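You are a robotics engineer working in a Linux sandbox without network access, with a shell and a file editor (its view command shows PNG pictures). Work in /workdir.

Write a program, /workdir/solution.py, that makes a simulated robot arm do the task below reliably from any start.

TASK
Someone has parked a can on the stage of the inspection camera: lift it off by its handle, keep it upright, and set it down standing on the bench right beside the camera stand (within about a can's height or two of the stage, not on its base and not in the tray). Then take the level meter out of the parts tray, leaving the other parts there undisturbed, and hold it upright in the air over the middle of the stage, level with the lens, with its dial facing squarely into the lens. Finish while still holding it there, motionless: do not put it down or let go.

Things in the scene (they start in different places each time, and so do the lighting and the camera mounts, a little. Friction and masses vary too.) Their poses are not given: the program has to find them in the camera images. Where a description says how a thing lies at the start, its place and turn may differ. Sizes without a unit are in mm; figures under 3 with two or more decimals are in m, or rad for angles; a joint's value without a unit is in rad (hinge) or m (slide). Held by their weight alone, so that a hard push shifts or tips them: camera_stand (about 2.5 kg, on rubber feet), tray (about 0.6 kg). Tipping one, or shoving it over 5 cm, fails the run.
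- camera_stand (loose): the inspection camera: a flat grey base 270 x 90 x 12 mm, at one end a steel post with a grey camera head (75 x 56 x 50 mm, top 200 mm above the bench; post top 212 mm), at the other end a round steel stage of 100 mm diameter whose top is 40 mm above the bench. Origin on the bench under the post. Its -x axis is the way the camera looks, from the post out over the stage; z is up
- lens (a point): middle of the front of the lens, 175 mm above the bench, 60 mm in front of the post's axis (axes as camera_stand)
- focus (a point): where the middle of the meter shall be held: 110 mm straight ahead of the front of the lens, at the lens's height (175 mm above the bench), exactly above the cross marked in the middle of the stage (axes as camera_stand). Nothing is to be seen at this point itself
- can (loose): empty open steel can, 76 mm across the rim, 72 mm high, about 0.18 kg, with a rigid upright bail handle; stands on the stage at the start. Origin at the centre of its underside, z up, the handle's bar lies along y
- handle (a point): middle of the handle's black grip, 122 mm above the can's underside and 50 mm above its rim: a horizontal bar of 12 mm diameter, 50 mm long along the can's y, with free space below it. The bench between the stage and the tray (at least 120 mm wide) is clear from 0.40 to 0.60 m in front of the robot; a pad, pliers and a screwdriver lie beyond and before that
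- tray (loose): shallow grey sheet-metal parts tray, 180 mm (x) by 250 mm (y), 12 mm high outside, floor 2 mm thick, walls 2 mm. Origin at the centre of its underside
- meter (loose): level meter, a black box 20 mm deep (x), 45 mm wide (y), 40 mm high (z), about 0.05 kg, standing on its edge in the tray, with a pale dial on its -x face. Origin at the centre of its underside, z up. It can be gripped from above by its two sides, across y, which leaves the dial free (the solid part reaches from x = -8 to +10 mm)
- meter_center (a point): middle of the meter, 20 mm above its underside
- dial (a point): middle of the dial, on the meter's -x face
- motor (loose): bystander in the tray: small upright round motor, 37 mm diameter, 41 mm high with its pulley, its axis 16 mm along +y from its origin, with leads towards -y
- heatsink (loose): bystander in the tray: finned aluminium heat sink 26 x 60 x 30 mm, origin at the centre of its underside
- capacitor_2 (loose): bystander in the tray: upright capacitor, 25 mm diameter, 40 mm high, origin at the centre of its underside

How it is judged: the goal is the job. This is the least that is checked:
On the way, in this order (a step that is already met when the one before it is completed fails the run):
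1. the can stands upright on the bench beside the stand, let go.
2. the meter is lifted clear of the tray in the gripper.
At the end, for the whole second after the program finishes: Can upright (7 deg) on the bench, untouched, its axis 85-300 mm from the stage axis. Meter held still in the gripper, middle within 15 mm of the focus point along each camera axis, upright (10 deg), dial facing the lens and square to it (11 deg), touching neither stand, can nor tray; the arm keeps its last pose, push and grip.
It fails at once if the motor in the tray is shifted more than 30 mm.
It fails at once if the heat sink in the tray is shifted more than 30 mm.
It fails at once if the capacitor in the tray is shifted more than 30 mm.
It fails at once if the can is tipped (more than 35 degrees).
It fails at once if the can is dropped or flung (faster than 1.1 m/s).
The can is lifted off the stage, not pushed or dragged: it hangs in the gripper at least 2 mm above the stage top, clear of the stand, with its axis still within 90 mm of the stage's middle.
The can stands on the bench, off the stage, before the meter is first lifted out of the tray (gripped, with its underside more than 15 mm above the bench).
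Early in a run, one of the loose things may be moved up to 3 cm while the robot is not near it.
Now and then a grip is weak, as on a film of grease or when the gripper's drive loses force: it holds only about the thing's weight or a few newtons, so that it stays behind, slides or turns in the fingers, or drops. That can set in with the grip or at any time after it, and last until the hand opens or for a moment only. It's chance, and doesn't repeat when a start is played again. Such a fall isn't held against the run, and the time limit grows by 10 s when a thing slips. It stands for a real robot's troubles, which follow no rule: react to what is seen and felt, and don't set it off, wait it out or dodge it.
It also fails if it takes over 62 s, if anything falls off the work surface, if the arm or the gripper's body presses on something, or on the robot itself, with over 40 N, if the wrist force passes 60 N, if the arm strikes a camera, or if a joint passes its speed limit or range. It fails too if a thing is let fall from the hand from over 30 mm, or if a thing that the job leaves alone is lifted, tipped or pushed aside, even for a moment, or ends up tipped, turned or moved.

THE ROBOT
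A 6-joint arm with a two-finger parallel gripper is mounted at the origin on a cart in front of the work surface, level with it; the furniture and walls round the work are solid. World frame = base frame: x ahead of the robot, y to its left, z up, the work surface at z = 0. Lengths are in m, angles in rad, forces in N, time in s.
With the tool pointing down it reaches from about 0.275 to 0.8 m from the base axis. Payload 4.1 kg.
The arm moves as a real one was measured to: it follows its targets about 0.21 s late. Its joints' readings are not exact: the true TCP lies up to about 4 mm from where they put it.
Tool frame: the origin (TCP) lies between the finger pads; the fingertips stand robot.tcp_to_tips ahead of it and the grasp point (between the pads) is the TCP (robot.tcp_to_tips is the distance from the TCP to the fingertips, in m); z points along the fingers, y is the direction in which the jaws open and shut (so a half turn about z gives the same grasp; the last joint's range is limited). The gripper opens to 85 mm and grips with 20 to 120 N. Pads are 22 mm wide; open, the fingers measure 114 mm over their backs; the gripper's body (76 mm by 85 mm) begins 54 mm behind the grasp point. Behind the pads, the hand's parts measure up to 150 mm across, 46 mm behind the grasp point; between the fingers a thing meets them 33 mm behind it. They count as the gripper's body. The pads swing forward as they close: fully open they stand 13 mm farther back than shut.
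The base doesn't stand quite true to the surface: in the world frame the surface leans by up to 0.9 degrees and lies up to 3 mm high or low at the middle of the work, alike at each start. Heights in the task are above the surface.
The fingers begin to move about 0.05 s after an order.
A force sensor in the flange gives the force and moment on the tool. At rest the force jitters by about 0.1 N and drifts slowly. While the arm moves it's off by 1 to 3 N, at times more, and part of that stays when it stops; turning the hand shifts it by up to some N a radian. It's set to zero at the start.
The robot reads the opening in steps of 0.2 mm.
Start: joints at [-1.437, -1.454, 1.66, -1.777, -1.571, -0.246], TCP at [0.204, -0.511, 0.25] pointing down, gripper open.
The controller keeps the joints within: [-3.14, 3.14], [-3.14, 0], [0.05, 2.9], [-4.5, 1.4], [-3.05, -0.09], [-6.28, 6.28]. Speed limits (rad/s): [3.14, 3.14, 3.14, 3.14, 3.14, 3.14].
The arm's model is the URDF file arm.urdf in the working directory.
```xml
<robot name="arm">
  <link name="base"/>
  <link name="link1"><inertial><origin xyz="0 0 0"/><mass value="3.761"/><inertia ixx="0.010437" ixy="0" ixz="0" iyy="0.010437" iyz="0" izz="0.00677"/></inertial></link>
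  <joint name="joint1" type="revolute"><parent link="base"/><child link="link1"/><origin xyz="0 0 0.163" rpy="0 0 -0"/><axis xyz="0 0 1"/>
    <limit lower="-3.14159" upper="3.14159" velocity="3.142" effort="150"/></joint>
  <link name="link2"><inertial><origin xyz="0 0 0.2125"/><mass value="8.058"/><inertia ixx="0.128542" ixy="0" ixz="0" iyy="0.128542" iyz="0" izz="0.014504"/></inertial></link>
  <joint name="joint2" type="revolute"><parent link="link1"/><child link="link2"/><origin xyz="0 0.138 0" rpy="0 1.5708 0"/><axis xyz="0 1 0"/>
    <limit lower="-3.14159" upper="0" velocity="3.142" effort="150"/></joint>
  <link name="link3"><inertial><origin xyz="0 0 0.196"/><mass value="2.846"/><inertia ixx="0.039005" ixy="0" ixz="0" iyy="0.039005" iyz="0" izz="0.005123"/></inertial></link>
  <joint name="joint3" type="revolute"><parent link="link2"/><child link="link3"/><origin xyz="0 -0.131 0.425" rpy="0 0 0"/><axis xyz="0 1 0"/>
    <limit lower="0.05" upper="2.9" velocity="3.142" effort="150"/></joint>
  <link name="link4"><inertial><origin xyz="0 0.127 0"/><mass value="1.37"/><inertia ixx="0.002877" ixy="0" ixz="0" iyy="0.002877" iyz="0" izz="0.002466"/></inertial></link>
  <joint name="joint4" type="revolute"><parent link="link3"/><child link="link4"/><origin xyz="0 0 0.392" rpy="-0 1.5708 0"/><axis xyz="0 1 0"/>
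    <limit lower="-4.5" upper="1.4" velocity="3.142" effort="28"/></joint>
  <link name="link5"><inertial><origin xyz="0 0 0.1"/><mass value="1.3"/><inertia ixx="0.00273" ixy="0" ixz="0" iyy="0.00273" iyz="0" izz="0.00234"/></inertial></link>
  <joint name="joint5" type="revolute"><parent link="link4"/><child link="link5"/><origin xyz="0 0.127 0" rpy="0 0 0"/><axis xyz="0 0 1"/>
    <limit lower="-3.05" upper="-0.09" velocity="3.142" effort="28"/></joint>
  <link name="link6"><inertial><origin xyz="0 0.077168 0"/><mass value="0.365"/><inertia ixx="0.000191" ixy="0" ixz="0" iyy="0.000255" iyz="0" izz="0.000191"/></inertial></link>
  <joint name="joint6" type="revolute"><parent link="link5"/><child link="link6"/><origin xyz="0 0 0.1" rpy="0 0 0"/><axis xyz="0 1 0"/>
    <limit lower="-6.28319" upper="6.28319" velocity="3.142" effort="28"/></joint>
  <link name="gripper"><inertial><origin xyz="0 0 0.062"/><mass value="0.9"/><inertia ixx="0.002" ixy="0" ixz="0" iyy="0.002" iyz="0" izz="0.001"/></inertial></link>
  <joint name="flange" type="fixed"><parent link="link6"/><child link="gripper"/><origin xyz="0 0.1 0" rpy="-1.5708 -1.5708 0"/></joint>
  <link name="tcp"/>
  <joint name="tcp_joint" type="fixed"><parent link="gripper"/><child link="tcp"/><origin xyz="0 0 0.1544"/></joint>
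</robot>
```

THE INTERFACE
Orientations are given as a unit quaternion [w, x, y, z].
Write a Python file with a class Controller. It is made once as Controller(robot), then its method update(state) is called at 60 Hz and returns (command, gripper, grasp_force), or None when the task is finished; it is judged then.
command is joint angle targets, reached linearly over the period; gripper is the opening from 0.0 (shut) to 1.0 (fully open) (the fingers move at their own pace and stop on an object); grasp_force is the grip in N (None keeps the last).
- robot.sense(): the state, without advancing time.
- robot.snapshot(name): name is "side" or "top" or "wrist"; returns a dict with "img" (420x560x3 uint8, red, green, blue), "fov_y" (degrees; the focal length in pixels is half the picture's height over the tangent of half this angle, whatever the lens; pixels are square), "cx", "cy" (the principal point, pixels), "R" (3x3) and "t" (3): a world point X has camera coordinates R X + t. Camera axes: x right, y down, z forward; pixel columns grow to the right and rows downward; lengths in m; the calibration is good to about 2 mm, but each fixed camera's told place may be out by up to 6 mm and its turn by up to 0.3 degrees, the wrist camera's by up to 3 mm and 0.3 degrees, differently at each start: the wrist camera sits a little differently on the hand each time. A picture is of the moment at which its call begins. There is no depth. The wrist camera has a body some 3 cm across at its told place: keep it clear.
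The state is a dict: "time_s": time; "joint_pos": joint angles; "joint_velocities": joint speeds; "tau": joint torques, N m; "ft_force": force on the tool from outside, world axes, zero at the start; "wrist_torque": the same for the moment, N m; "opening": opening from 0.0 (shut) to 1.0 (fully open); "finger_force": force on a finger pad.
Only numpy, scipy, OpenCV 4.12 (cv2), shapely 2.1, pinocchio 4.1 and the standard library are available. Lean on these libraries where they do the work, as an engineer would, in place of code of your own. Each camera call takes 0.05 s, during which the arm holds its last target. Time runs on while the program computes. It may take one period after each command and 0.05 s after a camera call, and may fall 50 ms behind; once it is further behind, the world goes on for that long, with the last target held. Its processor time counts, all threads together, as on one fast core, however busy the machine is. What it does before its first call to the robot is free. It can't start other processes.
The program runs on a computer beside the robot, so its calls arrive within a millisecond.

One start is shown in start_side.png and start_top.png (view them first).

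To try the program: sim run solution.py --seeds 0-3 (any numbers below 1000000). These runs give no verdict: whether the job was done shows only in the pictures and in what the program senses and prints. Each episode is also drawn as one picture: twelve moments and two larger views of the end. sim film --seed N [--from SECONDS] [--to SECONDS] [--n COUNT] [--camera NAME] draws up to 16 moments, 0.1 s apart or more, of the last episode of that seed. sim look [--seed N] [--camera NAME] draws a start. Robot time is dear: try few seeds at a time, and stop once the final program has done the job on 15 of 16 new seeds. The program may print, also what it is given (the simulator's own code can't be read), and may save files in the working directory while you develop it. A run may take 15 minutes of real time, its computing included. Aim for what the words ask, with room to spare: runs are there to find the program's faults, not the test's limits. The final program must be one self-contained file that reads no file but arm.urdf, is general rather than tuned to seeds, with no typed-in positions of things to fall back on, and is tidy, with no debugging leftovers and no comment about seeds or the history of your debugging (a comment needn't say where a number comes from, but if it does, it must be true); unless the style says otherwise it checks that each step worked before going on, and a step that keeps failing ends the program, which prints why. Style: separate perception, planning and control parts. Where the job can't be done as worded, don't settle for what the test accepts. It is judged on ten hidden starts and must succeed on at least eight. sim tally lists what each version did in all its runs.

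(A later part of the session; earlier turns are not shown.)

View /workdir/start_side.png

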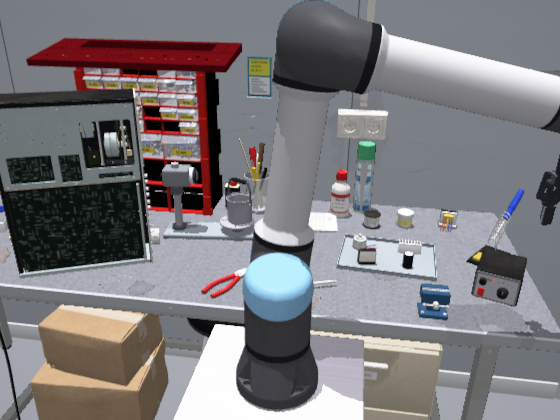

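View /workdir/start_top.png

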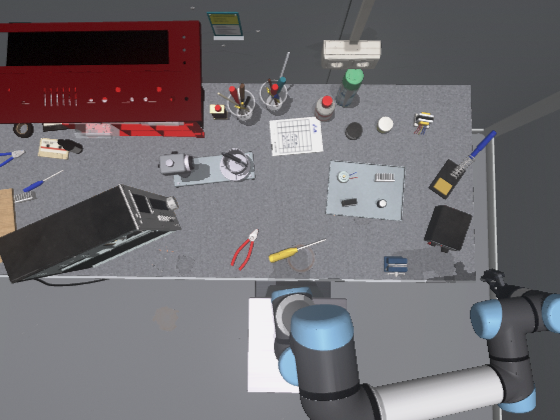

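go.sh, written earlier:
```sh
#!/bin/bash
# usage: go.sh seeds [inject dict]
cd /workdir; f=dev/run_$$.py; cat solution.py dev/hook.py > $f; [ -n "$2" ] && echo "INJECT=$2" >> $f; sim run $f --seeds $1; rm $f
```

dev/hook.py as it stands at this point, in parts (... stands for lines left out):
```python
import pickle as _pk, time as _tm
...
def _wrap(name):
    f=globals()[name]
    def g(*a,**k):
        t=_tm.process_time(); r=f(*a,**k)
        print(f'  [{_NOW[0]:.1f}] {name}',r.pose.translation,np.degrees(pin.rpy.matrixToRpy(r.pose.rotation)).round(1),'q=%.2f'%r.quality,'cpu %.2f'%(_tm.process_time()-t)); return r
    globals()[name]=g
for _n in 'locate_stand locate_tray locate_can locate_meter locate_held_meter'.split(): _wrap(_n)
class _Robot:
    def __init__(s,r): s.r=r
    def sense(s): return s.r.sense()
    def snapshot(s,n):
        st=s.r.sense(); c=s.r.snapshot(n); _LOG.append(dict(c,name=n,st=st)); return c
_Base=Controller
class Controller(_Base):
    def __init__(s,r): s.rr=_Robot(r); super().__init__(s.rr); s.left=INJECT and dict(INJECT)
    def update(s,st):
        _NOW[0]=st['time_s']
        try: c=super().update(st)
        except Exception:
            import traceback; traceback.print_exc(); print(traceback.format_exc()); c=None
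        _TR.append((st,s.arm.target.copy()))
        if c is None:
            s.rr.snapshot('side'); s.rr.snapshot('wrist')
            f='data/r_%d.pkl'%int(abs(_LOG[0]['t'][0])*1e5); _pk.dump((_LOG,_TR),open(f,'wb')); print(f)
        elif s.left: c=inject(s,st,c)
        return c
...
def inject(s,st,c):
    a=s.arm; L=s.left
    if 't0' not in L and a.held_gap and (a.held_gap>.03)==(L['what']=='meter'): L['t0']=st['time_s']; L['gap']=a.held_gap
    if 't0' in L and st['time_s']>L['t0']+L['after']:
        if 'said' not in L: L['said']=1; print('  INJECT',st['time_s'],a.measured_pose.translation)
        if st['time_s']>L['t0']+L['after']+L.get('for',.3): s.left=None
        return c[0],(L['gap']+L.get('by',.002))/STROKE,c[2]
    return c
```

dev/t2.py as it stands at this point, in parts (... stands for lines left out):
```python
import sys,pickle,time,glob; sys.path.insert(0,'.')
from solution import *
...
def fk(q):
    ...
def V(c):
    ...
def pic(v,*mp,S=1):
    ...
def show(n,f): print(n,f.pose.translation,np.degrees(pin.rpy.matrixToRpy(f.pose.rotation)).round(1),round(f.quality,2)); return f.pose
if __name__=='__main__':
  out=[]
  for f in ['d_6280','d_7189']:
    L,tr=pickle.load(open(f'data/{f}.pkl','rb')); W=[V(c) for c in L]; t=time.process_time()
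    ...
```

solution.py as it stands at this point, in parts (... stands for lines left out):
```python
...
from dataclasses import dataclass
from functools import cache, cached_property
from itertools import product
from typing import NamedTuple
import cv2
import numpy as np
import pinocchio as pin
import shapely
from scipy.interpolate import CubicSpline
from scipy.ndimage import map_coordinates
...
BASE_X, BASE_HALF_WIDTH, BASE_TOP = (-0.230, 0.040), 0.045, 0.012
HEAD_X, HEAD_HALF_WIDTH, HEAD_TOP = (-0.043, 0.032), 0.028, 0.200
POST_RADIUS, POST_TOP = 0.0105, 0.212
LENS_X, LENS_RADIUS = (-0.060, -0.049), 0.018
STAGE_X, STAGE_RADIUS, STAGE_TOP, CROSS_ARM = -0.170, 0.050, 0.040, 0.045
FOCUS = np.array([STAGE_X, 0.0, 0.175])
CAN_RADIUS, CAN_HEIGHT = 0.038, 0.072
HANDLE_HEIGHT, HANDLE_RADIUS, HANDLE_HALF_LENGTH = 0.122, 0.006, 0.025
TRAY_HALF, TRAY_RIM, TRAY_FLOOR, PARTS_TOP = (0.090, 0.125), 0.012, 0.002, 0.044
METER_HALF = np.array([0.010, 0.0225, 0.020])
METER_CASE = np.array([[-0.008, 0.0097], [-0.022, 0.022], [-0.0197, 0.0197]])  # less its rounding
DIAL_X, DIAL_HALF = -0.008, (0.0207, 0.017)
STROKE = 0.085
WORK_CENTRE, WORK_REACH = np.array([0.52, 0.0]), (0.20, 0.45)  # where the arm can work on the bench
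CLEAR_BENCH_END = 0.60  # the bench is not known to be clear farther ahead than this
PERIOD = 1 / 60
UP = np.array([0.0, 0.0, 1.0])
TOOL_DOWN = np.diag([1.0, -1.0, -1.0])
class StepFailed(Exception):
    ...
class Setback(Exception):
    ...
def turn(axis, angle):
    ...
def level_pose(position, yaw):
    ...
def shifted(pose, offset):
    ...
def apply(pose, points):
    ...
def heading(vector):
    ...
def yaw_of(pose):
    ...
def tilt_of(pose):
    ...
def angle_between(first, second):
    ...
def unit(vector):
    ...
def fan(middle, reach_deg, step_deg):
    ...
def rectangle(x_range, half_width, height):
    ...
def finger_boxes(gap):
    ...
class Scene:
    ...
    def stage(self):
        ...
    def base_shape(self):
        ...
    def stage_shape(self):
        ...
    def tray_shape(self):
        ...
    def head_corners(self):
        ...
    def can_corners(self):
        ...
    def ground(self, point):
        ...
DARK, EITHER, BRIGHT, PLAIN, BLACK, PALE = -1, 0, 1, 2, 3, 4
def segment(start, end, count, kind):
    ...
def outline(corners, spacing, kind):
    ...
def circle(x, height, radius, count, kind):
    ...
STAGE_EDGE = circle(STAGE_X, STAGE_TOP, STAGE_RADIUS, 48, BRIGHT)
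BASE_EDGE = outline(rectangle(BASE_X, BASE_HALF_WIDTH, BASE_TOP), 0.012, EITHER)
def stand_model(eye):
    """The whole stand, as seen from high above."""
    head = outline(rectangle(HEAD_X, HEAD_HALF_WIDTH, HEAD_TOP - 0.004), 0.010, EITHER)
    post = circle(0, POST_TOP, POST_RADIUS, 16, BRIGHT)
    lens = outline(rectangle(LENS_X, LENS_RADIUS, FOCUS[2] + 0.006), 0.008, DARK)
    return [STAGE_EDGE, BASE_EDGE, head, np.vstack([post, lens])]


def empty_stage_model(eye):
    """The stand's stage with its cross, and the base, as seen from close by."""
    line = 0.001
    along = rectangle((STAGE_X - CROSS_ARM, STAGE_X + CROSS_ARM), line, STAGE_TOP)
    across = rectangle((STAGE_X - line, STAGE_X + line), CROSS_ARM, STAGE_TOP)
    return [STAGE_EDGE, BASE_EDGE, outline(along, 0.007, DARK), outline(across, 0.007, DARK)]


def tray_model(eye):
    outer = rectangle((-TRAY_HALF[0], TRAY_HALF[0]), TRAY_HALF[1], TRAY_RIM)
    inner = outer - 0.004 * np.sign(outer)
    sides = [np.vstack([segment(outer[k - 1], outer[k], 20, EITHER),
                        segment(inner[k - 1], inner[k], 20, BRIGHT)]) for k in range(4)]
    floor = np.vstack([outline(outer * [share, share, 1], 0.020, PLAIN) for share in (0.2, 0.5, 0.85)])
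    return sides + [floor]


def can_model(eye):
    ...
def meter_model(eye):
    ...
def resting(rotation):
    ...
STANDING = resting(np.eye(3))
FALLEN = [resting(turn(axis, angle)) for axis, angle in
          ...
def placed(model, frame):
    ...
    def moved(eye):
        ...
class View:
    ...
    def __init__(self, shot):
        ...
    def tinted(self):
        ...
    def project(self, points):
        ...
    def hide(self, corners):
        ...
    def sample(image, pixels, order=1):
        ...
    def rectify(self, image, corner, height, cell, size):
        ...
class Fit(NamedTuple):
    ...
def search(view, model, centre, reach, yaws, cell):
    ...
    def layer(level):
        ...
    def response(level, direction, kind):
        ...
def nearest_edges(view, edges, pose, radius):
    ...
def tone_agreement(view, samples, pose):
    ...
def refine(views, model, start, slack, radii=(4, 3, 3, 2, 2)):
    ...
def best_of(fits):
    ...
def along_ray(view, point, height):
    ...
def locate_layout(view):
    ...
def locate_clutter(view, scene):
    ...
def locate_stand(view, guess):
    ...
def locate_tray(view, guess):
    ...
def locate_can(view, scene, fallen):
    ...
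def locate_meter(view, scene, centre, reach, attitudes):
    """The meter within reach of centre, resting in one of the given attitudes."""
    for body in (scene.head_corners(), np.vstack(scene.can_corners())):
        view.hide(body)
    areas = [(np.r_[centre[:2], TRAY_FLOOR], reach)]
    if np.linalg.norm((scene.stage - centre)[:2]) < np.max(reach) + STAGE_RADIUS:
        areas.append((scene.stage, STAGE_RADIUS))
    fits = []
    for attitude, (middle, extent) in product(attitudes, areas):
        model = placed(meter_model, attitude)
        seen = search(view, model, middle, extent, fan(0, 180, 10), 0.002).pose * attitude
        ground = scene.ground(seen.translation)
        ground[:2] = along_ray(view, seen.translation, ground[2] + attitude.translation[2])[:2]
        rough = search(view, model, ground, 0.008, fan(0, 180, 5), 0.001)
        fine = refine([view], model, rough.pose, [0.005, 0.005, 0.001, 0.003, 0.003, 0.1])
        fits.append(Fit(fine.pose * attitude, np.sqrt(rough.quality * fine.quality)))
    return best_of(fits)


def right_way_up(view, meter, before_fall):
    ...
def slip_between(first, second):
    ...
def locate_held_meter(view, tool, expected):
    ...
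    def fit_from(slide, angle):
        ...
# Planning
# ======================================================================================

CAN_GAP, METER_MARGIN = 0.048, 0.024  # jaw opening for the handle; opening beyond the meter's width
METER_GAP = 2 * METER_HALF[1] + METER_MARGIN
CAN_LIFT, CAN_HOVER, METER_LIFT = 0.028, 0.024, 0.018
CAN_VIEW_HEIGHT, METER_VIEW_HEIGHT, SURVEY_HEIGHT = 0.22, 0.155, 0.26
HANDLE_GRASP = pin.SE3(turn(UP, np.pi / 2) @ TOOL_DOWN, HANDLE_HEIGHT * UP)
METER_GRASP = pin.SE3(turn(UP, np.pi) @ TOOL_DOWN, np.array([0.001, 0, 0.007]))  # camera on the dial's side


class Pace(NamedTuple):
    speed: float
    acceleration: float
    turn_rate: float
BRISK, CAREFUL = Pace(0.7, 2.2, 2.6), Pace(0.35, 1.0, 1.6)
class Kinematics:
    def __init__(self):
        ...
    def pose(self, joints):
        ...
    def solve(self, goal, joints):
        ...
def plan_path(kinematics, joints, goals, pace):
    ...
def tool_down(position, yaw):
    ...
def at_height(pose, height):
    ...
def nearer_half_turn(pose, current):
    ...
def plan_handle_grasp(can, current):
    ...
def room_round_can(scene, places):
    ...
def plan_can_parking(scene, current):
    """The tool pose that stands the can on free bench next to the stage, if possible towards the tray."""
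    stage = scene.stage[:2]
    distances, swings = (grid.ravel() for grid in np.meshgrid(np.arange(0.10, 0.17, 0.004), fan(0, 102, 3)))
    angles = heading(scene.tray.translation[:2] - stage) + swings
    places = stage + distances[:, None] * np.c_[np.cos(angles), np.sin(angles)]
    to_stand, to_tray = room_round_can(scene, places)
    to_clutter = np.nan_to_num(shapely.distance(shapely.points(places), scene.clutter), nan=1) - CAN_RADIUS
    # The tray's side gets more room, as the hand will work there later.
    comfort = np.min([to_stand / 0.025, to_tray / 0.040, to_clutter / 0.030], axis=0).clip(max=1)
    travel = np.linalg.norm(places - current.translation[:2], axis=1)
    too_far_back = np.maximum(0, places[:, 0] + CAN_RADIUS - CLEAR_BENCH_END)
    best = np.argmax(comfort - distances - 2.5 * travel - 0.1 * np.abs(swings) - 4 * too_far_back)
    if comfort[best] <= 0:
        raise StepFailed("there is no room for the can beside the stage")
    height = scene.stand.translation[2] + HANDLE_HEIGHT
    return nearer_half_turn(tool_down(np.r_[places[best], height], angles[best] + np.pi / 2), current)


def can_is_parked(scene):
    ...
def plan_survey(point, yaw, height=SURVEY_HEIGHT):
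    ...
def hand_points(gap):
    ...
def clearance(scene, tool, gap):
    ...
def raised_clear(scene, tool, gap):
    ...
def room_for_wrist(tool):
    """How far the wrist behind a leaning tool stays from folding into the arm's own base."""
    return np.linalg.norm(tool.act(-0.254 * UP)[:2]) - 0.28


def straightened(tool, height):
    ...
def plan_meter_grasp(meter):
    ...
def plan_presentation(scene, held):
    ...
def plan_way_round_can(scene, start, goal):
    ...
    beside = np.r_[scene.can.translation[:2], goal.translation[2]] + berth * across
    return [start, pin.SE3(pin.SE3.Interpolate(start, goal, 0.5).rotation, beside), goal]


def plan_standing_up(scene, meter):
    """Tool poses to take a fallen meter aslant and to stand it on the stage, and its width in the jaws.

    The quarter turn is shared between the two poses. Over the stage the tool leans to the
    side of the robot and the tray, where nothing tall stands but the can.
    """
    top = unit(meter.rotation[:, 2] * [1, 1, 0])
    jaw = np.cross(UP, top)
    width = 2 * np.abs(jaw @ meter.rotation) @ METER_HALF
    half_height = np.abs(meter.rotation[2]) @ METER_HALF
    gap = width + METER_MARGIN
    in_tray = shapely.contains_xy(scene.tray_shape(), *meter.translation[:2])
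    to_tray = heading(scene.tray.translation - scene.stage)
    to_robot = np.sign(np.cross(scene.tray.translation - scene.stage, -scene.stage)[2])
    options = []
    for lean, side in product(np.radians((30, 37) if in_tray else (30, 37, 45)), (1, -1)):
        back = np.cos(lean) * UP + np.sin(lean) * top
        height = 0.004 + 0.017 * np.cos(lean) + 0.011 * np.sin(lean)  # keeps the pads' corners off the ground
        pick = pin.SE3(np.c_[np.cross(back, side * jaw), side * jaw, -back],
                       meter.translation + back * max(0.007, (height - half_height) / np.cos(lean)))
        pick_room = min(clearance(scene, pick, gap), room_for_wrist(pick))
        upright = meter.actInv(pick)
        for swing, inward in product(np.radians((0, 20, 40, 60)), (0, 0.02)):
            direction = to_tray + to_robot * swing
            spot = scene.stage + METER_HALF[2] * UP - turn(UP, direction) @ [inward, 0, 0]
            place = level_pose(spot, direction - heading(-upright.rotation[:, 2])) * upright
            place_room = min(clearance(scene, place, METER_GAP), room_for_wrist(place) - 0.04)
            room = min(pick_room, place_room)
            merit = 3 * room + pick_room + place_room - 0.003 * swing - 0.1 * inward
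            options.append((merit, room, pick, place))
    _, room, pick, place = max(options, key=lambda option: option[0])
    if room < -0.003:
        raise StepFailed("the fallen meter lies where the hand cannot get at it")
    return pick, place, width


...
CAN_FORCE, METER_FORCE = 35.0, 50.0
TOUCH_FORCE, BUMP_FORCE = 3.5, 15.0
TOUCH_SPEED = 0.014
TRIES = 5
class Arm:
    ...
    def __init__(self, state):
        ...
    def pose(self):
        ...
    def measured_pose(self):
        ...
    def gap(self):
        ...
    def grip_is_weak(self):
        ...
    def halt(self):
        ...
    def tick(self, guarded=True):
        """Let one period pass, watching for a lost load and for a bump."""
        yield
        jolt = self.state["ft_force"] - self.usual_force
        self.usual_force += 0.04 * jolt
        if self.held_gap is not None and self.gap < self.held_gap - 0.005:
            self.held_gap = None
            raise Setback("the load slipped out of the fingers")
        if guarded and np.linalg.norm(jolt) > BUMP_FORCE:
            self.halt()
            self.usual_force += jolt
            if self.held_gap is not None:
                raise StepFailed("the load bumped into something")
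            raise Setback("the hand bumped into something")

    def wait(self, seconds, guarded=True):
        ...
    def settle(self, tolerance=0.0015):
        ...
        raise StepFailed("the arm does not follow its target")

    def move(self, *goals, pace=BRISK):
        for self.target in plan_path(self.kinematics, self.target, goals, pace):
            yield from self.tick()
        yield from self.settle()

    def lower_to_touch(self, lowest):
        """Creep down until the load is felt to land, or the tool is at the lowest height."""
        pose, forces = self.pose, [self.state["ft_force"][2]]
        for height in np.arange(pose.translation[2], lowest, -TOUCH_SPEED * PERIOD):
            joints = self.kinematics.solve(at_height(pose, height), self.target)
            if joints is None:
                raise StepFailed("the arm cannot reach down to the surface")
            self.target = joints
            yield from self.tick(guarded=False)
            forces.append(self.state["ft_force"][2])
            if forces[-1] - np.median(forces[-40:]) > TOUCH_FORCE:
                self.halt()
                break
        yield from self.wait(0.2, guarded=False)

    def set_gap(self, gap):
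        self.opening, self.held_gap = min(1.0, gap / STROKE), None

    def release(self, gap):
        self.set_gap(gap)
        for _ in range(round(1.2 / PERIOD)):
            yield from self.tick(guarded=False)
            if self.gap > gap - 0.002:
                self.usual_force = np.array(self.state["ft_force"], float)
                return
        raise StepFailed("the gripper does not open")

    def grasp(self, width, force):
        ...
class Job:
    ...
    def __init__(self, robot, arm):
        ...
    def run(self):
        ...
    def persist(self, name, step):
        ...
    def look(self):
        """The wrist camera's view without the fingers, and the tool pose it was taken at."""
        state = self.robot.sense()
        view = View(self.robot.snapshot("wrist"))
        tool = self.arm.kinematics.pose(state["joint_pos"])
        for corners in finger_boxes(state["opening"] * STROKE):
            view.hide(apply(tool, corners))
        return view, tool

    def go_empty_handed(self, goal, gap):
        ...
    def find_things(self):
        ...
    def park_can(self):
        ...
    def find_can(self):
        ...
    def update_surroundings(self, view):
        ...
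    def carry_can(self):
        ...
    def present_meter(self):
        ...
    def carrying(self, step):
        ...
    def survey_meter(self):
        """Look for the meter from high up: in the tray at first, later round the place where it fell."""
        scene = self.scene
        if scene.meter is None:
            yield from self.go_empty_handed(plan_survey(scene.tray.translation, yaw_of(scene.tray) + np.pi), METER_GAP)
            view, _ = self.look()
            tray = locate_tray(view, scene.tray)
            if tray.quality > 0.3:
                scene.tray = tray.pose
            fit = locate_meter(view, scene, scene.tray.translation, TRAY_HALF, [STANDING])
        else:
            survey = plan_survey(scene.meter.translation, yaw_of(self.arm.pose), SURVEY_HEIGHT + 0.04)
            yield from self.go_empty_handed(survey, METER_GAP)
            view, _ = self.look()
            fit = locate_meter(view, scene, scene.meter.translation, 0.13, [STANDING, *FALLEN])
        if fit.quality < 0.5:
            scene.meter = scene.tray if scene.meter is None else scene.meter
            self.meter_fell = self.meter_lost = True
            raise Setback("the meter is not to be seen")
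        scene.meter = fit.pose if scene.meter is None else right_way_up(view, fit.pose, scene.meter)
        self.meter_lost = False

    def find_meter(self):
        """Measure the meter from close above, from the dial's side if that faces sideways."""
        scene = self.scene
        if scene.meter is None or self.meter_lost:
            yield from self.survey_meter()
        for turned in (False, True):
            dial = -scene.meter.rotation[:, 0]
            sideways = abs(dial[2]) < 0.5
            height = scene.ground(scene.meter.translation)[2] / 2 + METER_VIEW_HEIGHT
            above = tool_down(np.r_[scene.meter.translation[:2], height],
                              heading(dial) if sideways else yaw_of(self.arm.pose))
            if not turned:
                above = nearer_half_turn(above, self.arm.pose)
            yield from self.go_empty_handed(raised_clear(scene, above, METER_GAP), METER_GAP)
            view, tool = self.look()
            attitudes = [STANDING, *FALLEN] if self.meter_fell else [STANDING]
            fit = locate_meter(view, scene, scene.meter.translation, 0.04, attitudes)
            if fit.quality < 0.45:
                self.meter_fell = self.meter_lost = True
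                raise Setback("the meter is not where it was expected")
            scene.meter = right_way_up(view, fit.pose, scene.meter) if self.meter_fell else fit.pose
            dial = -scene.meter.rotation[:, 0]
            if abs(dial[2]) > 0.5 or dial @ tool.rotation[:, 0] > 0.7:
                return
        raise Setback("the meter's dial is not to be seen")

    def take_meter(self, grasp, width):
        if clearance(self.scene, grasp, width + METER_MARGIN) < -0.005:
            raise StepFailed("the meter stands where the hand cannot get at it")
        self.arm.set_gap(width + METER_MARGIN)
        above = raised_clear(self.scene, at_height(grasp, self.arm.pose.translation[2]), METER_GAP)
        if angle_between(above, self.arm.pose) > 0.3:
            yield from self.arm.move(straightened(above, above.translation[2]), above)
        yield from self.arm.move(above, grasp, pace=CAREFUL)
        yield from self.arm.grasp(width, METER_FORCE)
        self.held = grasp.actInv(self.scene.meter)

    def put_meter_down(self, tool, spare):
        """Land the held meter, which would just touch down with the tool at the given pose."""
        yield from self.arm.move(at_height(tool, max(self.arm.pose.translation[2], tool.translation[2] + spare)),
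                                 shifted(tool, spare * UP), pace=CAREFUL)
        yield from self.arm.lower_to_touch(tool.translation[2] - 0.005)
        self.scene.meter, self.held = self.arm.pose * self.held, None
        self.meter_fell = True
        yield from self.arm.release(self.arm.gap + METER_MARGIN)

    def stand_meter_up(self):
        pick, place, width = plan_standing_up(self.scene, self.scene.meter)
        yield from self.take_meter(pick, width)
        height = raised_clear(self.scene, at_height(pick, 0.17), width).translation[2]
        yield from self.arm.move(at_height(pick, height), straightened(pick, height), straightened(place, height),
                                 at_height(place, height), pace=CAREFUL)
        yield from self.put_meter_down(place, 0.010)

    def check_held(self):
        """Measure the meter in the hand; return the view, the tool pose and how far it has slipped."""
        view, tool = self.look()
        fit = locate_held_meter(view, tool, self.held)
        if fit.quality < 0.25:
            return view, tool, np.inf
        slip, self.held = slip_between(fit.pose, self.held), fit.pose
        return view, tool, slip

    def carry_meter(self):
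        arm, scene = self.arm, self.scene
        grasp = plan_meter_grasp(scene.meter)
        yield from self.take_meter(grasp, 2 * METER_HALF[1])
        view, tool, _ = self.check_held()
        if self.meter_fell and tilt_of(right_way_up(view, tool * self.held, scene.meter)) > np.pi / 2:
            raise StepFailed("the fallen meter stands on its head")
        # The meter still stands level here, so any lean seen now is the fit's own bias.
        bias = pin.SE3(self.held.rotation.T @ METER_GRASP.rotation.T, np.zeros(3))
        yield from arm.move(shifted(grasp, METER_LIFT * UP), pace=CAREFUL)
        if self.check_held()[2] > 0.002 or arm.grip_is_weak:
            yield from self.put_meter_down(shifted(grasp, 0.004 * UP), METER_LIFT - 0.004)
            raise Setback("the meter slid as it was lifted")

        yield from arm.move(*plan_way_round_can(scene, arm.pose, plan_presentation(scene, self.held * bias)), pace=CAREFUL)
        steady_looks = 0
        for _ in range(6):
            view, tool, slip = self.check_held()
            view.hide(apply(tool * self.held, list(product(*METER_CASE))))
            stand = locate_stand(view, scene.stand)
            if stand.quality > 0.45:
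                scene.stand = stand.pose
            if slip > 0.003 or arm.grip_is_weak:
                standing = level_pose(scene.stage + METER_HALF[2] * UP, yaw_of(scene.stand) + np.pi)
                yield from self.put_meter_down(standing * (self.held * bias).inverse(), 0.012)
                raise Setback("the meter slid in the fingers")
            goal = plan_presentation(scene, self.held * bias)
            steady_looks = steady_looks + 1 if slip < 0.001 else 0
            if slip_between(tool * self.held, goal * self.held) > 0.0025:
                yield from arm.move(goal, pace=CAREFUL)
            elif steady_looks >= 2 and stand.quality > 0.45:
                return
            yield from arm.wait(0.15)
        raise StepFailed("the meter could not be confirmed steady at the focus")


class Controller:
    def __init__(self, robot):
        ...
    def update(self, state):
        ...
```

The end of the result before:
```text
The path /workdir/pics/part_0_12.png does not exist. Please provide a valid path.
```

```bash
cd /workdir; python3 - <<'E'
s=open('solution.py').read()
def rep(a,b):
    global s
    assert s.count(a)==1,(s.count(a),a); s=s.replace(a,b)
rep('''self.held_gap - 0.005:
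            self.held_gap = None
''','''self.held_gap - 0.003:
            self.held_gap = None
''')
rep("TOOL_DOWN, HANDLE_HEIGHT * UP)","TOOL_DOWN, (HANDLE_HEIGHT + 0.002) * UP)")
rep("height = scene.stand.translation[2] + HANDLE_HEIGHT\n","height = scene.stand.translation[2] + HANDLE_GRASP.translation[2]\n")
rep('''        yield from arm.move(shifted(grasp, METER_LIFT * UP), pace=CAREFUL)
''','''        firm = self.held
        yield from arm.move(shifted(grasp, METER_LIFT * UP), pace=CAREFUL)
''')
rep('''"the meter slid as it was lifted"''','''"the grip did not hold firm in the lift"''')
rep('''"the meter slid in the fingers"''','''"the grip did not hold firm on the way"''')
rep("if slip > 0.003 or arm.grip_is_weak:","if max(slip, slip_between(self.held, firm)) > 0.003 or arm.grip_is_weak:")
rep('''            yield from self.tick(guarded=False)
            if self.gap > gap - 0.002:
''','''            yield from self.tick(guarded=False)
            if self.gap > gap - 0.002:
''')
rep('''        state = self.robot.sense()
        view = View(self.robot.snapshot("wrist"))
''','''        state = self.robot.sense()
        view = View(self.robot.snapshot("wrist"))
        self.arm.state = self.robot.sense()
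''')
open('solution.py','w').write(s)
h=open('dev/hook.py').read()
h=h.replace("        try: c=super","""        if s.left and s.left.get('fake') and 'said' in s.left: st=dict(st,finger_force=4.)
        try: c=super""").replace("        if st['time_s']>L['t0']+L['after']+L.get","""        if L.get('fake'):
            if c[1]>0: s.left=None
            return c
        if st['time_s']>L['t0']+L['after']+L.get""")
h=h.replace("def __init__(s,r): s.r=r\n    def sense(s): return s.r.sense()","def __init__(s,r): s.r=r\n    def sense(s):\n        st=s.r.sense()\n        return dict(st,finger_force=4.) if getattr(s,'c',None) and s.c.left and s.c.left.get('fake') and 'said' in s.c.left else st").replace("s.left=INJECT and dict(INJECT)","s.left=INJECT and dict(INJECT); s.rr.c=s")
open('dev/hook.py','w').write(h)
E
(dev/go.sh 13 "dict(what='meter',after=2.6,fake=1)" > o1 &  dev/go.sh 14 "{'what':'meter','after':2.2,'for':.2}" >o2 & dev/go.sh 8 "{'what':'meter','after':3.3,'for':.2}" > o3 & dev/go.sh 15 "{'what':'meter','after':1.7,'for':.2}" >o4; wait); cat o1 o2 o3 o4 | grep -v -E "locate_(tray|stand)"
```

```text
seed 13: ran (34.8 s, 2.2 s of it while the program computed)
  peaks (forces smoothed over 0.04 s; joint_speed as a share of its limit): {'wrist_N': 16.2, 'joint_speed': 0.6}
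  printed:
      [2.7] locate_can [0.4673 0.0764 0.041 ] [ 0.  -0.4 55. ] q=0.72 cpu 0.07
      [10.5] locate_can [0.3696 0.0754 0.0012] [ 0.5 -0.5  4. ] q=0.77 cpu 0.05
      [12.2] locate_meter [ 0.5595 -0.0758  0.0218] [-0.  -0.1  4.2] q=0.72 cpu 0.08
      [13.4] locate_meter [ 0.5587 -0.0757  0.0227] [0.  0.  4.7] q=0.78 cpu 0.07
      [15.3] locate_held_meter [0.0004 0.0005 0.0069] [-180.     2.  -179.9] q=0.82 cpu 0.00
      [16.0] locate_held_meter [0.0007 0.0007 0.011 ] [-179.9    2.3 -179.8] q=0.87 cpu 0.09
      INJECT 17.8667 [ 0.5603 -0.0757  0.0347]
    18.1 s, presenting the meter: the grip did not hold firm in the lift
      [19.1] locate_meter [ 0.5593 -0.0745  0.0227] [0. 0. 4.] q=0.78 cpu 0.31
      [21.2] locate_held_meter [0.0004 0.0006 0.0068] [-180.     2.  -179.9] q=0.85 cpu 0.00
      [22.0] locate_held_meter [0.0005 0.0005 0.0067] [-180.     2.1 -179.8] q=0.86 cpu 0.01
      [25.0] locate_held_meter [0.001  0.0007 0.0131] [-180.     2.2 -179.8] q=0.87 cpu 0.09
    27.9 s, presenting the meter: the grip did not hold firm on the way
      [28.9] locate_meter [0.479  0.0832 0.0614] [  0.    0.  -97.3] q=0.75 cpu 0.60
      [31.2] locate_held_meter [-0.0002  0.0007  0.0063] [-179.9    0.9 -179.7] q=0.87 cpu 0.00
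      [31.9] locate_held_meter [0.0002 0.0009 0.0062] [-179.9    0.  -179.6] q=0.89 cpu 0.01
      [33.1] locate_held_meter [-0.0002  0.0006  0.0064] [-179.9    0.9 -179.5] q=0.87 cpu 0.00
      [33.4] locate_held_meter [-0.0003  0.0006  0.0065] [-179.9    0.9 -179.4] q=0.87 cpu 0.00
    Done after 33.4 s: the meter is held at the focus.
    data/r_7510.pkl
seed 13 drawn, picture: /workdir/pics/film_22_13.png
1 run
seed 14: stopped at 22.90 s: the force at the wrist passed 60 N (22.9 s, 2.13 s of it while the program computed)
  peaks (forces smoothed over 0.04 s; joint_speed as a share of its limit): {'wrist_N': 61.29, 'joint_speed': 0.76}
  printed:
      [3.1] locate_can [0.4983 0.099  0.0415] [  1.   -0.1 -42.7] q=0.66 cpu 0.07
      [10.7] locate_can [ 0.5549 -0.0196  0.0008] [  1.   -0.  -65.5] q=0.70 cpu 0.06
      [12.0] locate_meter [ 0.4917 -0.154   0.0218] [ -0.   -0.  -11.8] q=0.86 cpu 0.07
      [13.2] locate_meter [ 0.4913 -0.1536  0.0221] [  0.   -0.1 -12.5] q=0.66 cpu 0.07
      [15.1] locate_held_meter [0.0014 0.0006 0.0068] [180.    2.3 180. ] q=0.86 cpu 0.00
      [15.8] locate_held_meter [0.0014 0.0006 0.0069] [ 180.     2.3 -180. ] q=0.93 cpu 0.01
      INJECT 17.3333 [ 0.4672 -0.0259  0.1832]
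    17.6 s, presenting the meter: the load slipped out of the fingers
      [19.1] locate_meter [ 0.3767 -0.0572  0.0201] [ -0.    0.  -68.9] q=0.71 cpu 0.64
      [21.0] locate_meter [ 0.3756 -0.0573  0.021 ] [  0.    0.  -70.2] q=0.66 cpu 0.32
seed 14 drawn, picture: /workdir/pics/film_24_14.png
1 run
seed 8: ran (32.32 s, 3.17 s of it while the program computed)
  peaks (forces smoothed over 0.04 s; joint_speed as a share of its limit): {'wrist_N': 11.25, 'joint_speed': 0.71}
  printed:
      [2.9] locate_can [0.5388 0.1195 0.0405] [-0.3 -0.2 71.7] q=0.78 cpu 0.07
      [10.6] locate_can [ 0.5042 -0.0056  0.0006] [-0.3 -0.2 75. ] q=0.91 cpu 0.05
      [13.3] locate_meter [ 0.4862 -0.1786  0.0217] [-0.   0.  -8.3] q=0.80 cpu 0.08
      [14.5] locate_meter [ 0.4856 -0.1782  0.0217] [ 0.  -0.1 -7.9] q=0.77 cpu 0.07
      [16.4] locate_held_meter [ 0.0011 -0.0007  0.0083] [-180.     1.9 -179.7] q=0.86 cpu 0.01
      [17.1] locate_held_meter [ 0.0012 -0.0007  0.0082] [-180.     2.  -179.6] q=0.85 cpu 0.00
      INJECT 19.7 [0.5364 0.1143 0.1854]
      [19.8] locate_held_meter [ 0.0022 -0.0012  0.0197] [-179.9    2.9 -179.5] q=0.83 cpu 0.09
    20.1 s, presenting the meter: the load slipped out of the fingers
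      [21.5] locate_meter [0.5147 0.0944 0.0502] [83.8 90.  -4.2] q=0.68 cpu 0.64
      [23.3] locate_meter [0.5164 0.0926 0.05  ] [ 88.   89.9 -90.1] q=0.54 cpu 0.59
    28.1 s, presenting the meter: the jaws closed to 0 mm in place of 45 mm
      [30.3] locate_meter [0.5075 0.1324 0.0519] [  2.3  90.  -87.6] q=0.51 cpu 0.62
    Giving up after 30.3 s: the fallen meter lies where the hand cannot get at it.
    data/r_5910.pkl
seed 8 drawn, picture: /workdir/pics/film_23_8.png
1 run
seed 15: ran (22.72 s, 1.78 s of it while the program computed)
  peaks (forces smoothed over 0.04 s; joint_speed as a share of its limit): {'wrist_N': 10.39, 'joint_speed': 0.72}
  printed:
      [2.8] locate_can [0.4645 0.1209 0.0421] [ 0.1 -0.5 80.1] q=0.74 cpu 0.05
      [10.3] locate_can [0.4346 0.0046 0.0014] [ 0.2 -0.5 77.9] q=0.79 cpu 0.05
      [12.8] locate_meter [ 0.4654 -0.2666  0.022 ] [-0.  -0.1 25. ] q=0.79 cpu 0.08
      [14.1] locate_meter [ 0.4647 -0.2664  0.0221] [-0.  -0.1 25.3] q=0.74 cpu 0.08
      [16.0] locate_held_meter [ 0.001  -0.0023  0.0081] [ 180.     2.2 -180. ] q=0.83 cpu 0.09
      [16.8] locate_held_meter [ 0.0012 -0.0022  0.0077] [ 179.9    2.3 -179.9] q=0.85 cpu 0.01
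      INJECT 17.6917 [ 0.467  -0.2639  0.1622]
    18.0 s, presenting the meter: the load slipped out of the fingers
      [19.5] locate_meter [ 0.5372 -0.2839  0.0125] [ 162.8   90.  -159.2] q=0.69 cpu 0.34
      [20.9] locate_meter [ 0.5353 -0.2834  0.0131] [134.9  90.  173.4] q=0.67 cpu 0.29
    Giving up after 20.9 s: the fallen meter lies where the hand cannot get at it.
    data/r_6883.pkl
seed 15 drawn, picture: /workdir/pics/film_25_15.png
1 run
```

```bash
cd /workdir; sim film --seed 14 --from 17 --to 22.9 --n 12 --camera wrist; python3 - <<'E'
import sys; sys.path.insert(0,'dev')
from t2 import *
L,tr=pickle.load(open('data/r_5910.pkl','rb'));L2,tr=pickle.load(open('data/r_6883.pkl','rb'))
cv2.imwrite('m.png',np.vstack([np.hstack([L[i]['img'][...,::-1] for i in (-5,-4,-3)]),np.hstack([L2[i]['img'][...,::-1] for i in (-5,-4,-3)])]))
E
cp $(ls -t pics/part_*_14.png | head -1) m2.png
```

View /workdir/m.png

View /workdir/m2.png

```text
picture: /workdir/pics/part_2_14.png
```

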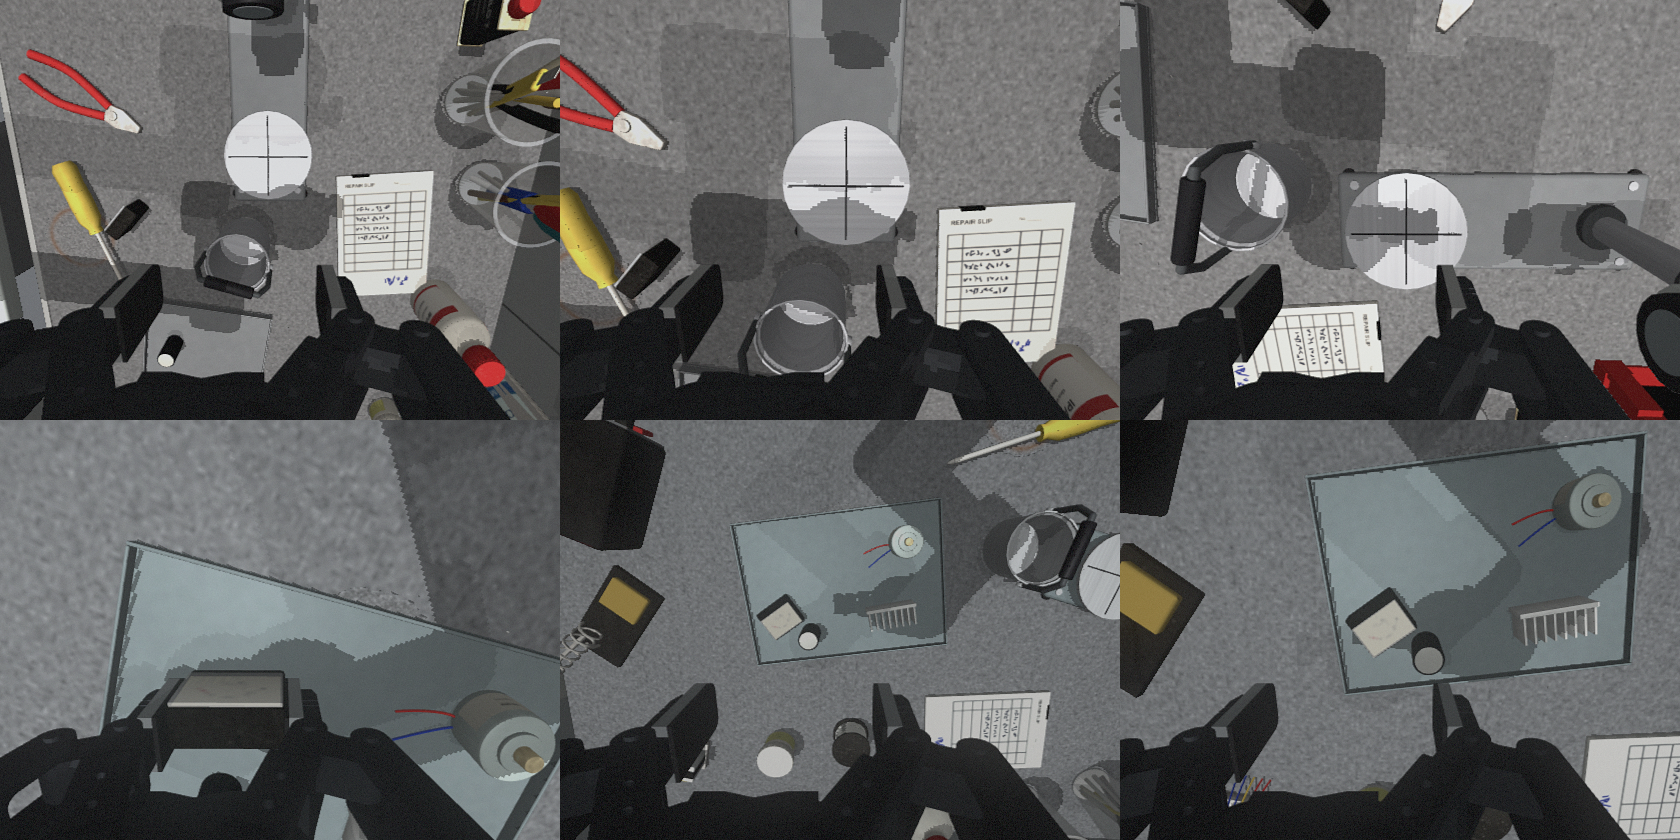

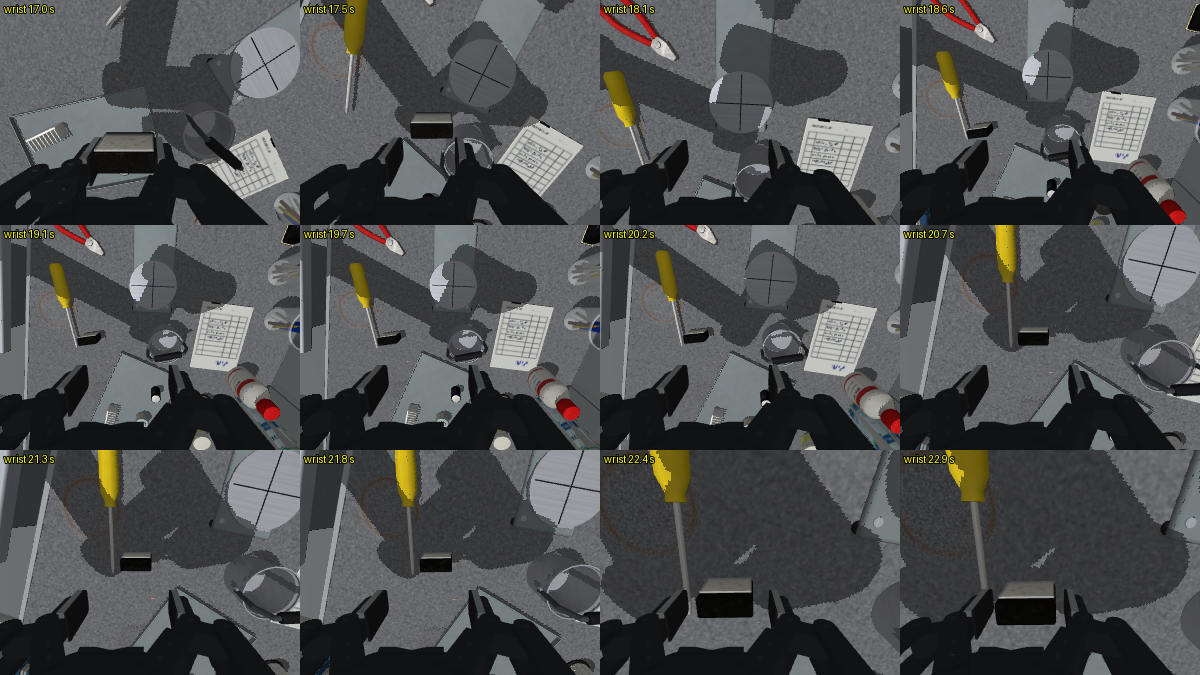

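```bash
cd /workdir; python3 - <<'E'
s=open('solution.py').read()
def rep(a,b):
    global s
    assert s.count(a)==1,(s.count(a),a); s=s.replace(a,b)
def between(a,b,new):
    global s
    i=s.index(a); j=s.index(b,i); s=s[:i]+new+s[j:]
between('''def empty_stage_model''','''def tray_model''','''def cross_lines(half_width):
    return [rectangle((STAGE_X - CROSS_ARM, STAGE_X + CROSS_ARM), half_width, STAGE_TOP),
            rectangle((STAGE_X - half_width, STAGE_X + half_width), CROSS_ARM, STAGE_TOP)]


def empty_stage_model(eye):
    """The stand's stage with its cross, and the base, as seen from close by."""
    return [STAGE_EDGE, BASE_EDGE] + [outline(line, 0.007, DARK) for line in cross_lines(0.001)]


''')
rep('''    for body in (scene.head_corners(), np.vstack(scene.can_corners())):
''','''    cross = [apply(scene.stand, line) for line in cross_lines(0.003)]  # it resembles the dial's border
    for body in (scene.head_corners(), np.vstack(scene.can_corners()), *cross):
''')
rep("product(np.radians((30, 37) if in_tray else (30, 37, 45)), (1, -1))","product(np.radians((30, 37, 45)), (1, -1))")
rep("    in_tray = shapely.contains_xy(scene.tray_shape(), *meter.translation[:2])\n","")
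rep("    to_robot = np.sign(np.cross(scene.tray.translation - scene.stage, -scene.stage)[2])\n","")
rep("np.radians((0, 20, 40, 60)), (0, 0.02)","fan(0, 60, 20), (0, 0.02)")
rep("to_tray + to_robot * swing","to_tray + swing")
rep("0.003 * swing","0.003 * abs(swing)")
rep('''room_for_wrist(place) - 0.04)
''','''room_for_wrist(place) - 0.04,
                             CLEAR_BENCH_END + 0.06 - place.act(WRIST)[0])
''')
rep("tool.act(-0.254 * UP)","tool.act(WRIST)")
rep("HANDLE_GRASP = pin","WRIST = -0.254 * UP  # where the last two joints' axes meet, in the tool frame\nHANDLE_GRASP = pin")
rep('''Over the stage the tool leans to the
    side of the robot and the tray, where nothing tall stands but the can.''','''Over the stage the tool leans towards the
    tray, more or less, where nothing tall stands but the can.''')
rep("np.array([0.001, 0, 0.007]))","np.array([0.001, 0, 0.005]))")
rep('''    def lower_to_touch(self, lowest):
        """Creep down until the load is felt to land, or the tool is at the lowest height."""''','''    def lower_to_touch(self, lowest, speed=TOUCH_SPEED):
        """Creep down to the lowest height, stopping early at a touch; return whether there was one."""''')
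between("        for height in np.arange(pose.translation[2], lowest","    def set_gap",'''        touched = False
        for height in np.arange(pose.translation[2], lowest, -speed * PERIOD):
            joints = self.kinematics.solve(at_height(pose, height), self.target)
            if joints is None:
                raise StepFailed("the arm cannot reach down to the surface")
            self.target = joints
            yield from self.tick(guarded=False)
            forces.append(self.state["ft_force"][2])
            touched = forces[-1] - np.median(forces[-40:]) > TOUCH_FORCE
            if touched:
                self.halt()
                break
        yield from self.wait(0.2, guarded=False)
        self.usual_force = np.array(self.state["ft_force"], float)
        return touched

''')
rep('''        yield from self.arm.move(above, grasp, pace=CAREFUL)
        yield from self.arm.grasp(width, METER_FORCE)
        self.held = grasp.actInv(self.scene.meter)
''','''        if self.meter_fell:
            # Other things may lie right beside a fallen meter, so the fingers feel their way down.
            yield from self.arm.move(above, shifted(grasp, 0.035 * UP), pace=CAREFUL)
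            if (yield from self.arm.lower_to_touch(grasp.translation[2], 2 * TOUCH_SPEED)):
                yield from self.arm.move(shifted(self.arm.pose, 0.006 * UP), pace=CAREFUL)
        else:
            yield from self.arm.move(above, grasp, pace=CAREFUL)
        yield from self.arm.grasp(width, METER_FORCE)
        self.held = self.arm.pose.actInv(self.scene.meter)
''')
rep('''        self.meter_fell = True
        yield from self.arm.release(self.arm.gap''','''        yield from self.arm.release(self.arm.gap''')
rep('''        yield from self.take_meter(grasp, 2 * METER_HALF[1])
''','''        yield from self.take_meter(grasp, 2 * METER_HALF[1])
        grasp = arm.pose
''')
rep('''            survey = plan_survey(scene.meter.translation, yaw_of(self.arm.pose), SURVEY_HEIGHT + 0.04)
''','''            # The fingers hide one side, so a repeated look is taken with the hand turned round.
            yaw = yaw_of(self.arm.pose) + (np.pi if self.arm.pose.translation[2] > SURVEY_HEIGHT else 0)
            survey = plan_survey(scene.meter.translation, yaw, SURVEY_HEIGHT + 0.06)
''')
rep("scene.meter.translation, 0.13,","scene.meter.translation, 0.24,")
rep("        if fit.quality < 0.5:\n            scene.meter =","        if fit.quality < 0.58:\n            scene.meter =")
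rep("            if fit.quality < 0.45:\n                self.meter_fell","            if fit.quality < 0.52:\n                self.meter_fell")
rep('''        yield from self.put_meter_down(place, 0.010)
''','''        yield from self.put_meter_down(shifted(place, (self.held.inverse().translation - self.scene.meter.actInv(pick).translation)[2] * UP), 0.010)
''')
between("    def stand_meter_up","    def check_held",'''    def stand_meter_up(self):
        pick, standing, width = plan_standing_up(self.scene, self.scene.meter)
        yield from self.take_meter(pick, width)
        place = standing * self.held.inverse()
        height = raised_clear(self.scene, at_height(pick, 0.17), width).translation[2]
        yield from self.arm.move(at_height(pick, height), straightened(pick, height), straightened(place, height),
                                 at_height(place, height), pace=CAREFUL)
        yield from self.put_meter_down(place, 0.010)

''')
rep('''            place = level_pose(spot, direction - heading(-upright.rotation[:, 2])) * upright
''','''            standing = level_pose(spot, direction - heading(-upright.rotation[:, 2]))
            place = standing * upright
''')
rep("(merit, room, pick, place)","(merit, room, pick, standing)"); rep("_, room, pick, place =","_, room, pick, standing ="); rep("return pick, place, width","return pick, standing, width")
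rep('"""Tool poses to take a fallen meter aslant and to stand it on the stage, and its width in the jaws.\n\n    The quarter turn is shared between the two poses.','"""The tool pose to take a fallen meter aslant, its pose on the stage, and its width in the jaws.\n\n    The tool\'s lean before and after makes up the quarter turn.')
open('solution.py','w').write(s)
E
cat > dev/t8.py <<'E'
import sys; sys.path.insert(0,'dev')
from t2 import *
for f,idx in (('r_5910',(-5,-4,-3)),('r_6883',(-4,-3)),('r_3950',(-6,-5,-4))):
    L,tr=pickle.load(open(f'data/{f}.pkl','rb')); W=[V(c) for c in L]
    s=locate_layout(W[0]); s.stand=locate_stand(W[2],s.stand).pose; s.can=level_pose(W[3].tool.translation*[1,1,0],0); s.can=locate_can(W[3],s,False).pose
    for i in idx:
        t=time.process_time()
        a=locate_meter(W[i],s,W[i].tool.translation,.24,[STANDING,*FALLEN]); show(f,a); m=right_way_up(W[i],a.pose,level_pose([0,0,0],0))
        if tilt_of(m)>.5:
            try: p,st,w=plan_standing_up(s,m); print('   plan',np.degrees(tilt_of(p)),p.translation,st.translation,w)
            except StepFailed as e: print('  ',e)
        print('   cpu',time.process_time()-t)
E
python3 dev/t8.py
```

```text
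r_5910 [0.3592 0.0279 0.0223] [ 90.    0.1 -41. ] 0.92
   plan 143.0 [0.362  0.031  0.0279] [0.5547 0.1212 0.0625] 0.020059978911741803
   cpu 0.8822418800000003
r_5910 [0.3633 0.0206 0.0101] [ -5.5 -90.  137.8] 0.6
   plan 143.0 [0.3561 0.0285 0.0243] [0.5547 0.1212 0.0625] 0.045000200753612545
   cpu 0.9299369840000002
r_5910 [0.5068 0.1345 0.05  ] [85.3 90.  -4.6] 0.47
   plan 143.0 [0.5068 0.1238 0.0641] [0.5547 0.1212 0.0625] 0.04501423045423505
   cpu 0.9257438469999997
r_6883 [ 0.5372 -0.2839  0.0125] [ -17.2   90.  -159.2] 0.69
   plan 150.0 [ 0.5436 -0.2788  0.0267] [0.4459 0.1347 0.0637] 0.045003796492922195
   cpu 0.613430256
r_6883 [ 0.5353 -0.2834  0.0131] [-45.1  90.  173.4] 0.67
   plan 150.0 [ 0.5417 -0.2783  0.0273] [0.4459 0.1347 0.0637] 0.04501232010491772
   cpu 0.5999706810000003
r_3950 [0.443  0.0407 0.0624] [ 90.   -0.  -58.7] 0.62
   the fallen meter lies where the hand cannot get at it
   cpu 0.891658228999999
r_3950 [ 0.4344 -0.0962  0.0118] [ 82.1  90.  -98.9] 0.52
   plan 150.0 [ 0.4426 -0.0964  0.026 ] [0.4946 0.0568 0.0638] 0.045014436347223644
   cpu 0.9351860390000013
r_3950 [0.4423 0.0328 0.0203] [  0.   -0.1 114.7] 0.91
   cpu 0.8049668289999996
```

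```bash
cd /workdir; python3 - <<'E'
s=open('solution.py').read()
s=s.replace('''        yield from self.arm.release(self.arm.gap + METER''','''        self.meter_fell = True
        yield from self.arm.release(self.arm.gap + METER''').replace("meter_fell","meter_upset")
open('solution.py','w').write(s)
E
( dev/go.sh 14 "{'what':'meter','after':2.2,'for':.2}" >o2 & dev/go.sh 8 "{'what':'meter','after':3.3,'for':.2}" > o3 & dev/go.sh 15 "{'what':'meter','after':1.7,'for':.2}" >o4; wait); cat o2 o3 o4 | grep -v -E "locate_(tray|stand|can)"
```

```text
seed 14: ran (29.49 s, 2.34 s of it while the program computed)
  peaks (forces smoothed over 0.04 s; joint_speed as a share of its limit): {'wrist_N': 12.5, 'joint_speed': 0.76}
  printed:
    5.2 s, parking the can: the load slipped out of the fingers
      [15.4] locate_meter [ 0.4918 -0.1541  0.0218] [ -0.   -0.  -11.8] q=0.85 cpu 0.08
      [16.6] locate_meter [ 0.4913 -0.1537  0.0219] [  0.   -0.1 -12.5] q=0.66 cpu 0.08
      [18.5] locate_held_meter [0.0013 0.0006 0.0049] [ 180.     2.2 -180. ] q=0.83 cpu 0.01
      [19.2] locate_held_meter [0.0013 0.0007 0.0049] [ 180.     2.2 -180. ] q=0.88 cpu 0.01
      INJECT 20.7333 [ 0.4678 -0.0258  0.1814]
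    21.1 s, presenting the meter: the load slipped out of the fingers
      [22.6] locate_meter [ 0.389  -0.061   0.0228] [ 90.   -0.  118.1] q=0.71 cpu 0.81
      [24.5] locate_meter [ 0.3856 -0.0609  0.0214] [ -0.    0.  -63.7] q=0.67 cpu 0.30
      [28.0] locate_held_meter [0.0026 0.0006 0.0031] [179.9  -2.5 179.8] q=0.46 cpu 0.09
    Giving up after 28.0 s: the fallen meter stands on its head.
    data/r_7365.pkl
seed 14 drawn, picture: /workdir/pics/film_26_14.png
1 run
seed 8: ran (29.08 s, 1.62 s of it while the program computed)
  peaks (forces smoothed over 0.04 s; joint_speed as a share of its limit): {'wrist_N': 10.97, 'joint_speed': 0.68}
  printed:
      [13.2] locate_meter [ 0.4861 -0.1785  0.0217] [-0.   0.  -8.4] q=0.80 cpu 0.09
      [14.4] locate_meter [ 0.4856 -0.1782  0.0218] [ 0.  -0.1 -7.8] q=0.74 cpu 0.08
      [16.3] locate_held_meter [ 0.0008 -0.0006  0.0068] [-179.9    2.  -179.7] q=0.90 cpu 0.09
      [17.1] locate_held_meter [ 0.0018 -0.0011  0.0218] [ 180.     2.1 -179.7] q=0.89 cpu 0.10
    19.4 s, presenting the meter: the grip did not hold firm in the lift
      INJECT 19.6 [ 0.4865 -0.1783  0.0272]
      [20.5] locate_meter [ 0.485  -0.1795  0.0219] [ 0.  -0.  -8.9] q=0.74 cpu 0.37
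      [23.9] locate_held_meter [ 0.0006 -0.0007  0.0069] [-180.     1.9 -179.8] q=0.82 cpu 0.10
      [24.7] locate_held_meter [ 0.0007 -0.0007  0.0067] [-179.9    2.  -179.7] q=0.79 cpu 0.01
      [27.4] locate_held_meter [ 0.0009 -0.0008  0.0062] [-179.9    2.2 -179.5] q=0.79 cpu 0.01
      [27.6] locate_held_meter [ 0.0008 -0.0008  0.0064] [-180.     2.1 -179.4] q=0.80 cpu 0.00
    Done after 27.6 s: the meter is held at the focus.
    data/r_5910.pkl
seed 8 drawn, picture: /workdir/pics/film_27_8.png
1 run
seed 15: ran (55.08 s, 6.55 s of it while the program computed)
  peaks (forces smoothed over 0.04 s; joint_speed as a share of its limit): {'wrist_N': 10.77, 'joint_speed': 0.78}
  printed:
      [12.7] locate_meter [ 0.4654 -0.2665  0.022 ] [-0.  -0.1 25. ] q=0.78 cpu 0.10
      [14.0] locate_meter [ 0.4647 -0.2663  0.0221] [-0.  -0.1 25.4] q=0.74 cpu 0.09
      [15.9] locate_held_meter [ 0.0008 -0.0022  0.0061] [ 180.     2.2 -180. ] q=0.78 cpu 0.11
      [16.7] locate_held_meter [ 0.0008 -0.0021  0.0062] [ 179.9    2.2 -180. ] q=0.81 cpu 0.00
      INJECT 17.575 [ 0.467  -0.2639  0.1605]
    17.9 s, presenting the meter: the load slipped out of the fingers
      [19.4] locate_meter [ 0.4846 -0.2942  0.0244] [90.  -0.  26.3] q=0.82 cpu 0.49
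      [21.0] locate_meter [ 0.4837 -0.2936  0.0245] [90.   0.  26.6] q=0.70 cpu 0.31
      [36.0] locate_meter [0.4462 0.1276 0.0614] [   0.    -0.1 -116.2] q=0.62 cpu 0.61
      [39.3] locate_meter [0.4389 0.1279 0.0604] [-0.   0.  66.2] q=0.80 cpu 0.67
    39.4 s, presenting the meter: the meter's dial is not to be seen
      [40.6] locate_meter [0.4384 0.1278 0.06  ] [-0.  -0.  66.2] q=0.82 cpu 0.68
      [44.0] locate_meter [0.4464 0.1275 0.0616] [  -0.    -0.1 -113.6] q=0.64 cpu 0.71
    44.1 s, presenting the meter: the meter's dial is not to be seen
      [45.2] locate_meter [0.4463 0.1275 0.0614] [   0.    -0.1 -114.9] q=0.65 cpu 0.65
      [48.6] locate_meter [0.4388 0.1279 0.0603] [-0.   0.  66.5] q=0.78 cpu 0.63
    48.6 s, presenting the meter: the meter's dial is not to be seen
      [49.8] locate_meter [0.4384 0.1278 0.0601] [-0.   0.  66.4] q=0.82 cpu 0.60
      [53.1] locate_meter [0.4464 0.1275 0.0617] [  -0.    -0.1 -113.6] q=0.64 cpu 0.66
    53.1 s, presenting the meter: the meter's dial is not to be seen
    Giving up after 53.1 s: presenting the meter went wrong 5 times.
    data/r_6883.pkl
seed 15 drawn, picture: /workdir/pics/film_28_15.png
1 run
```

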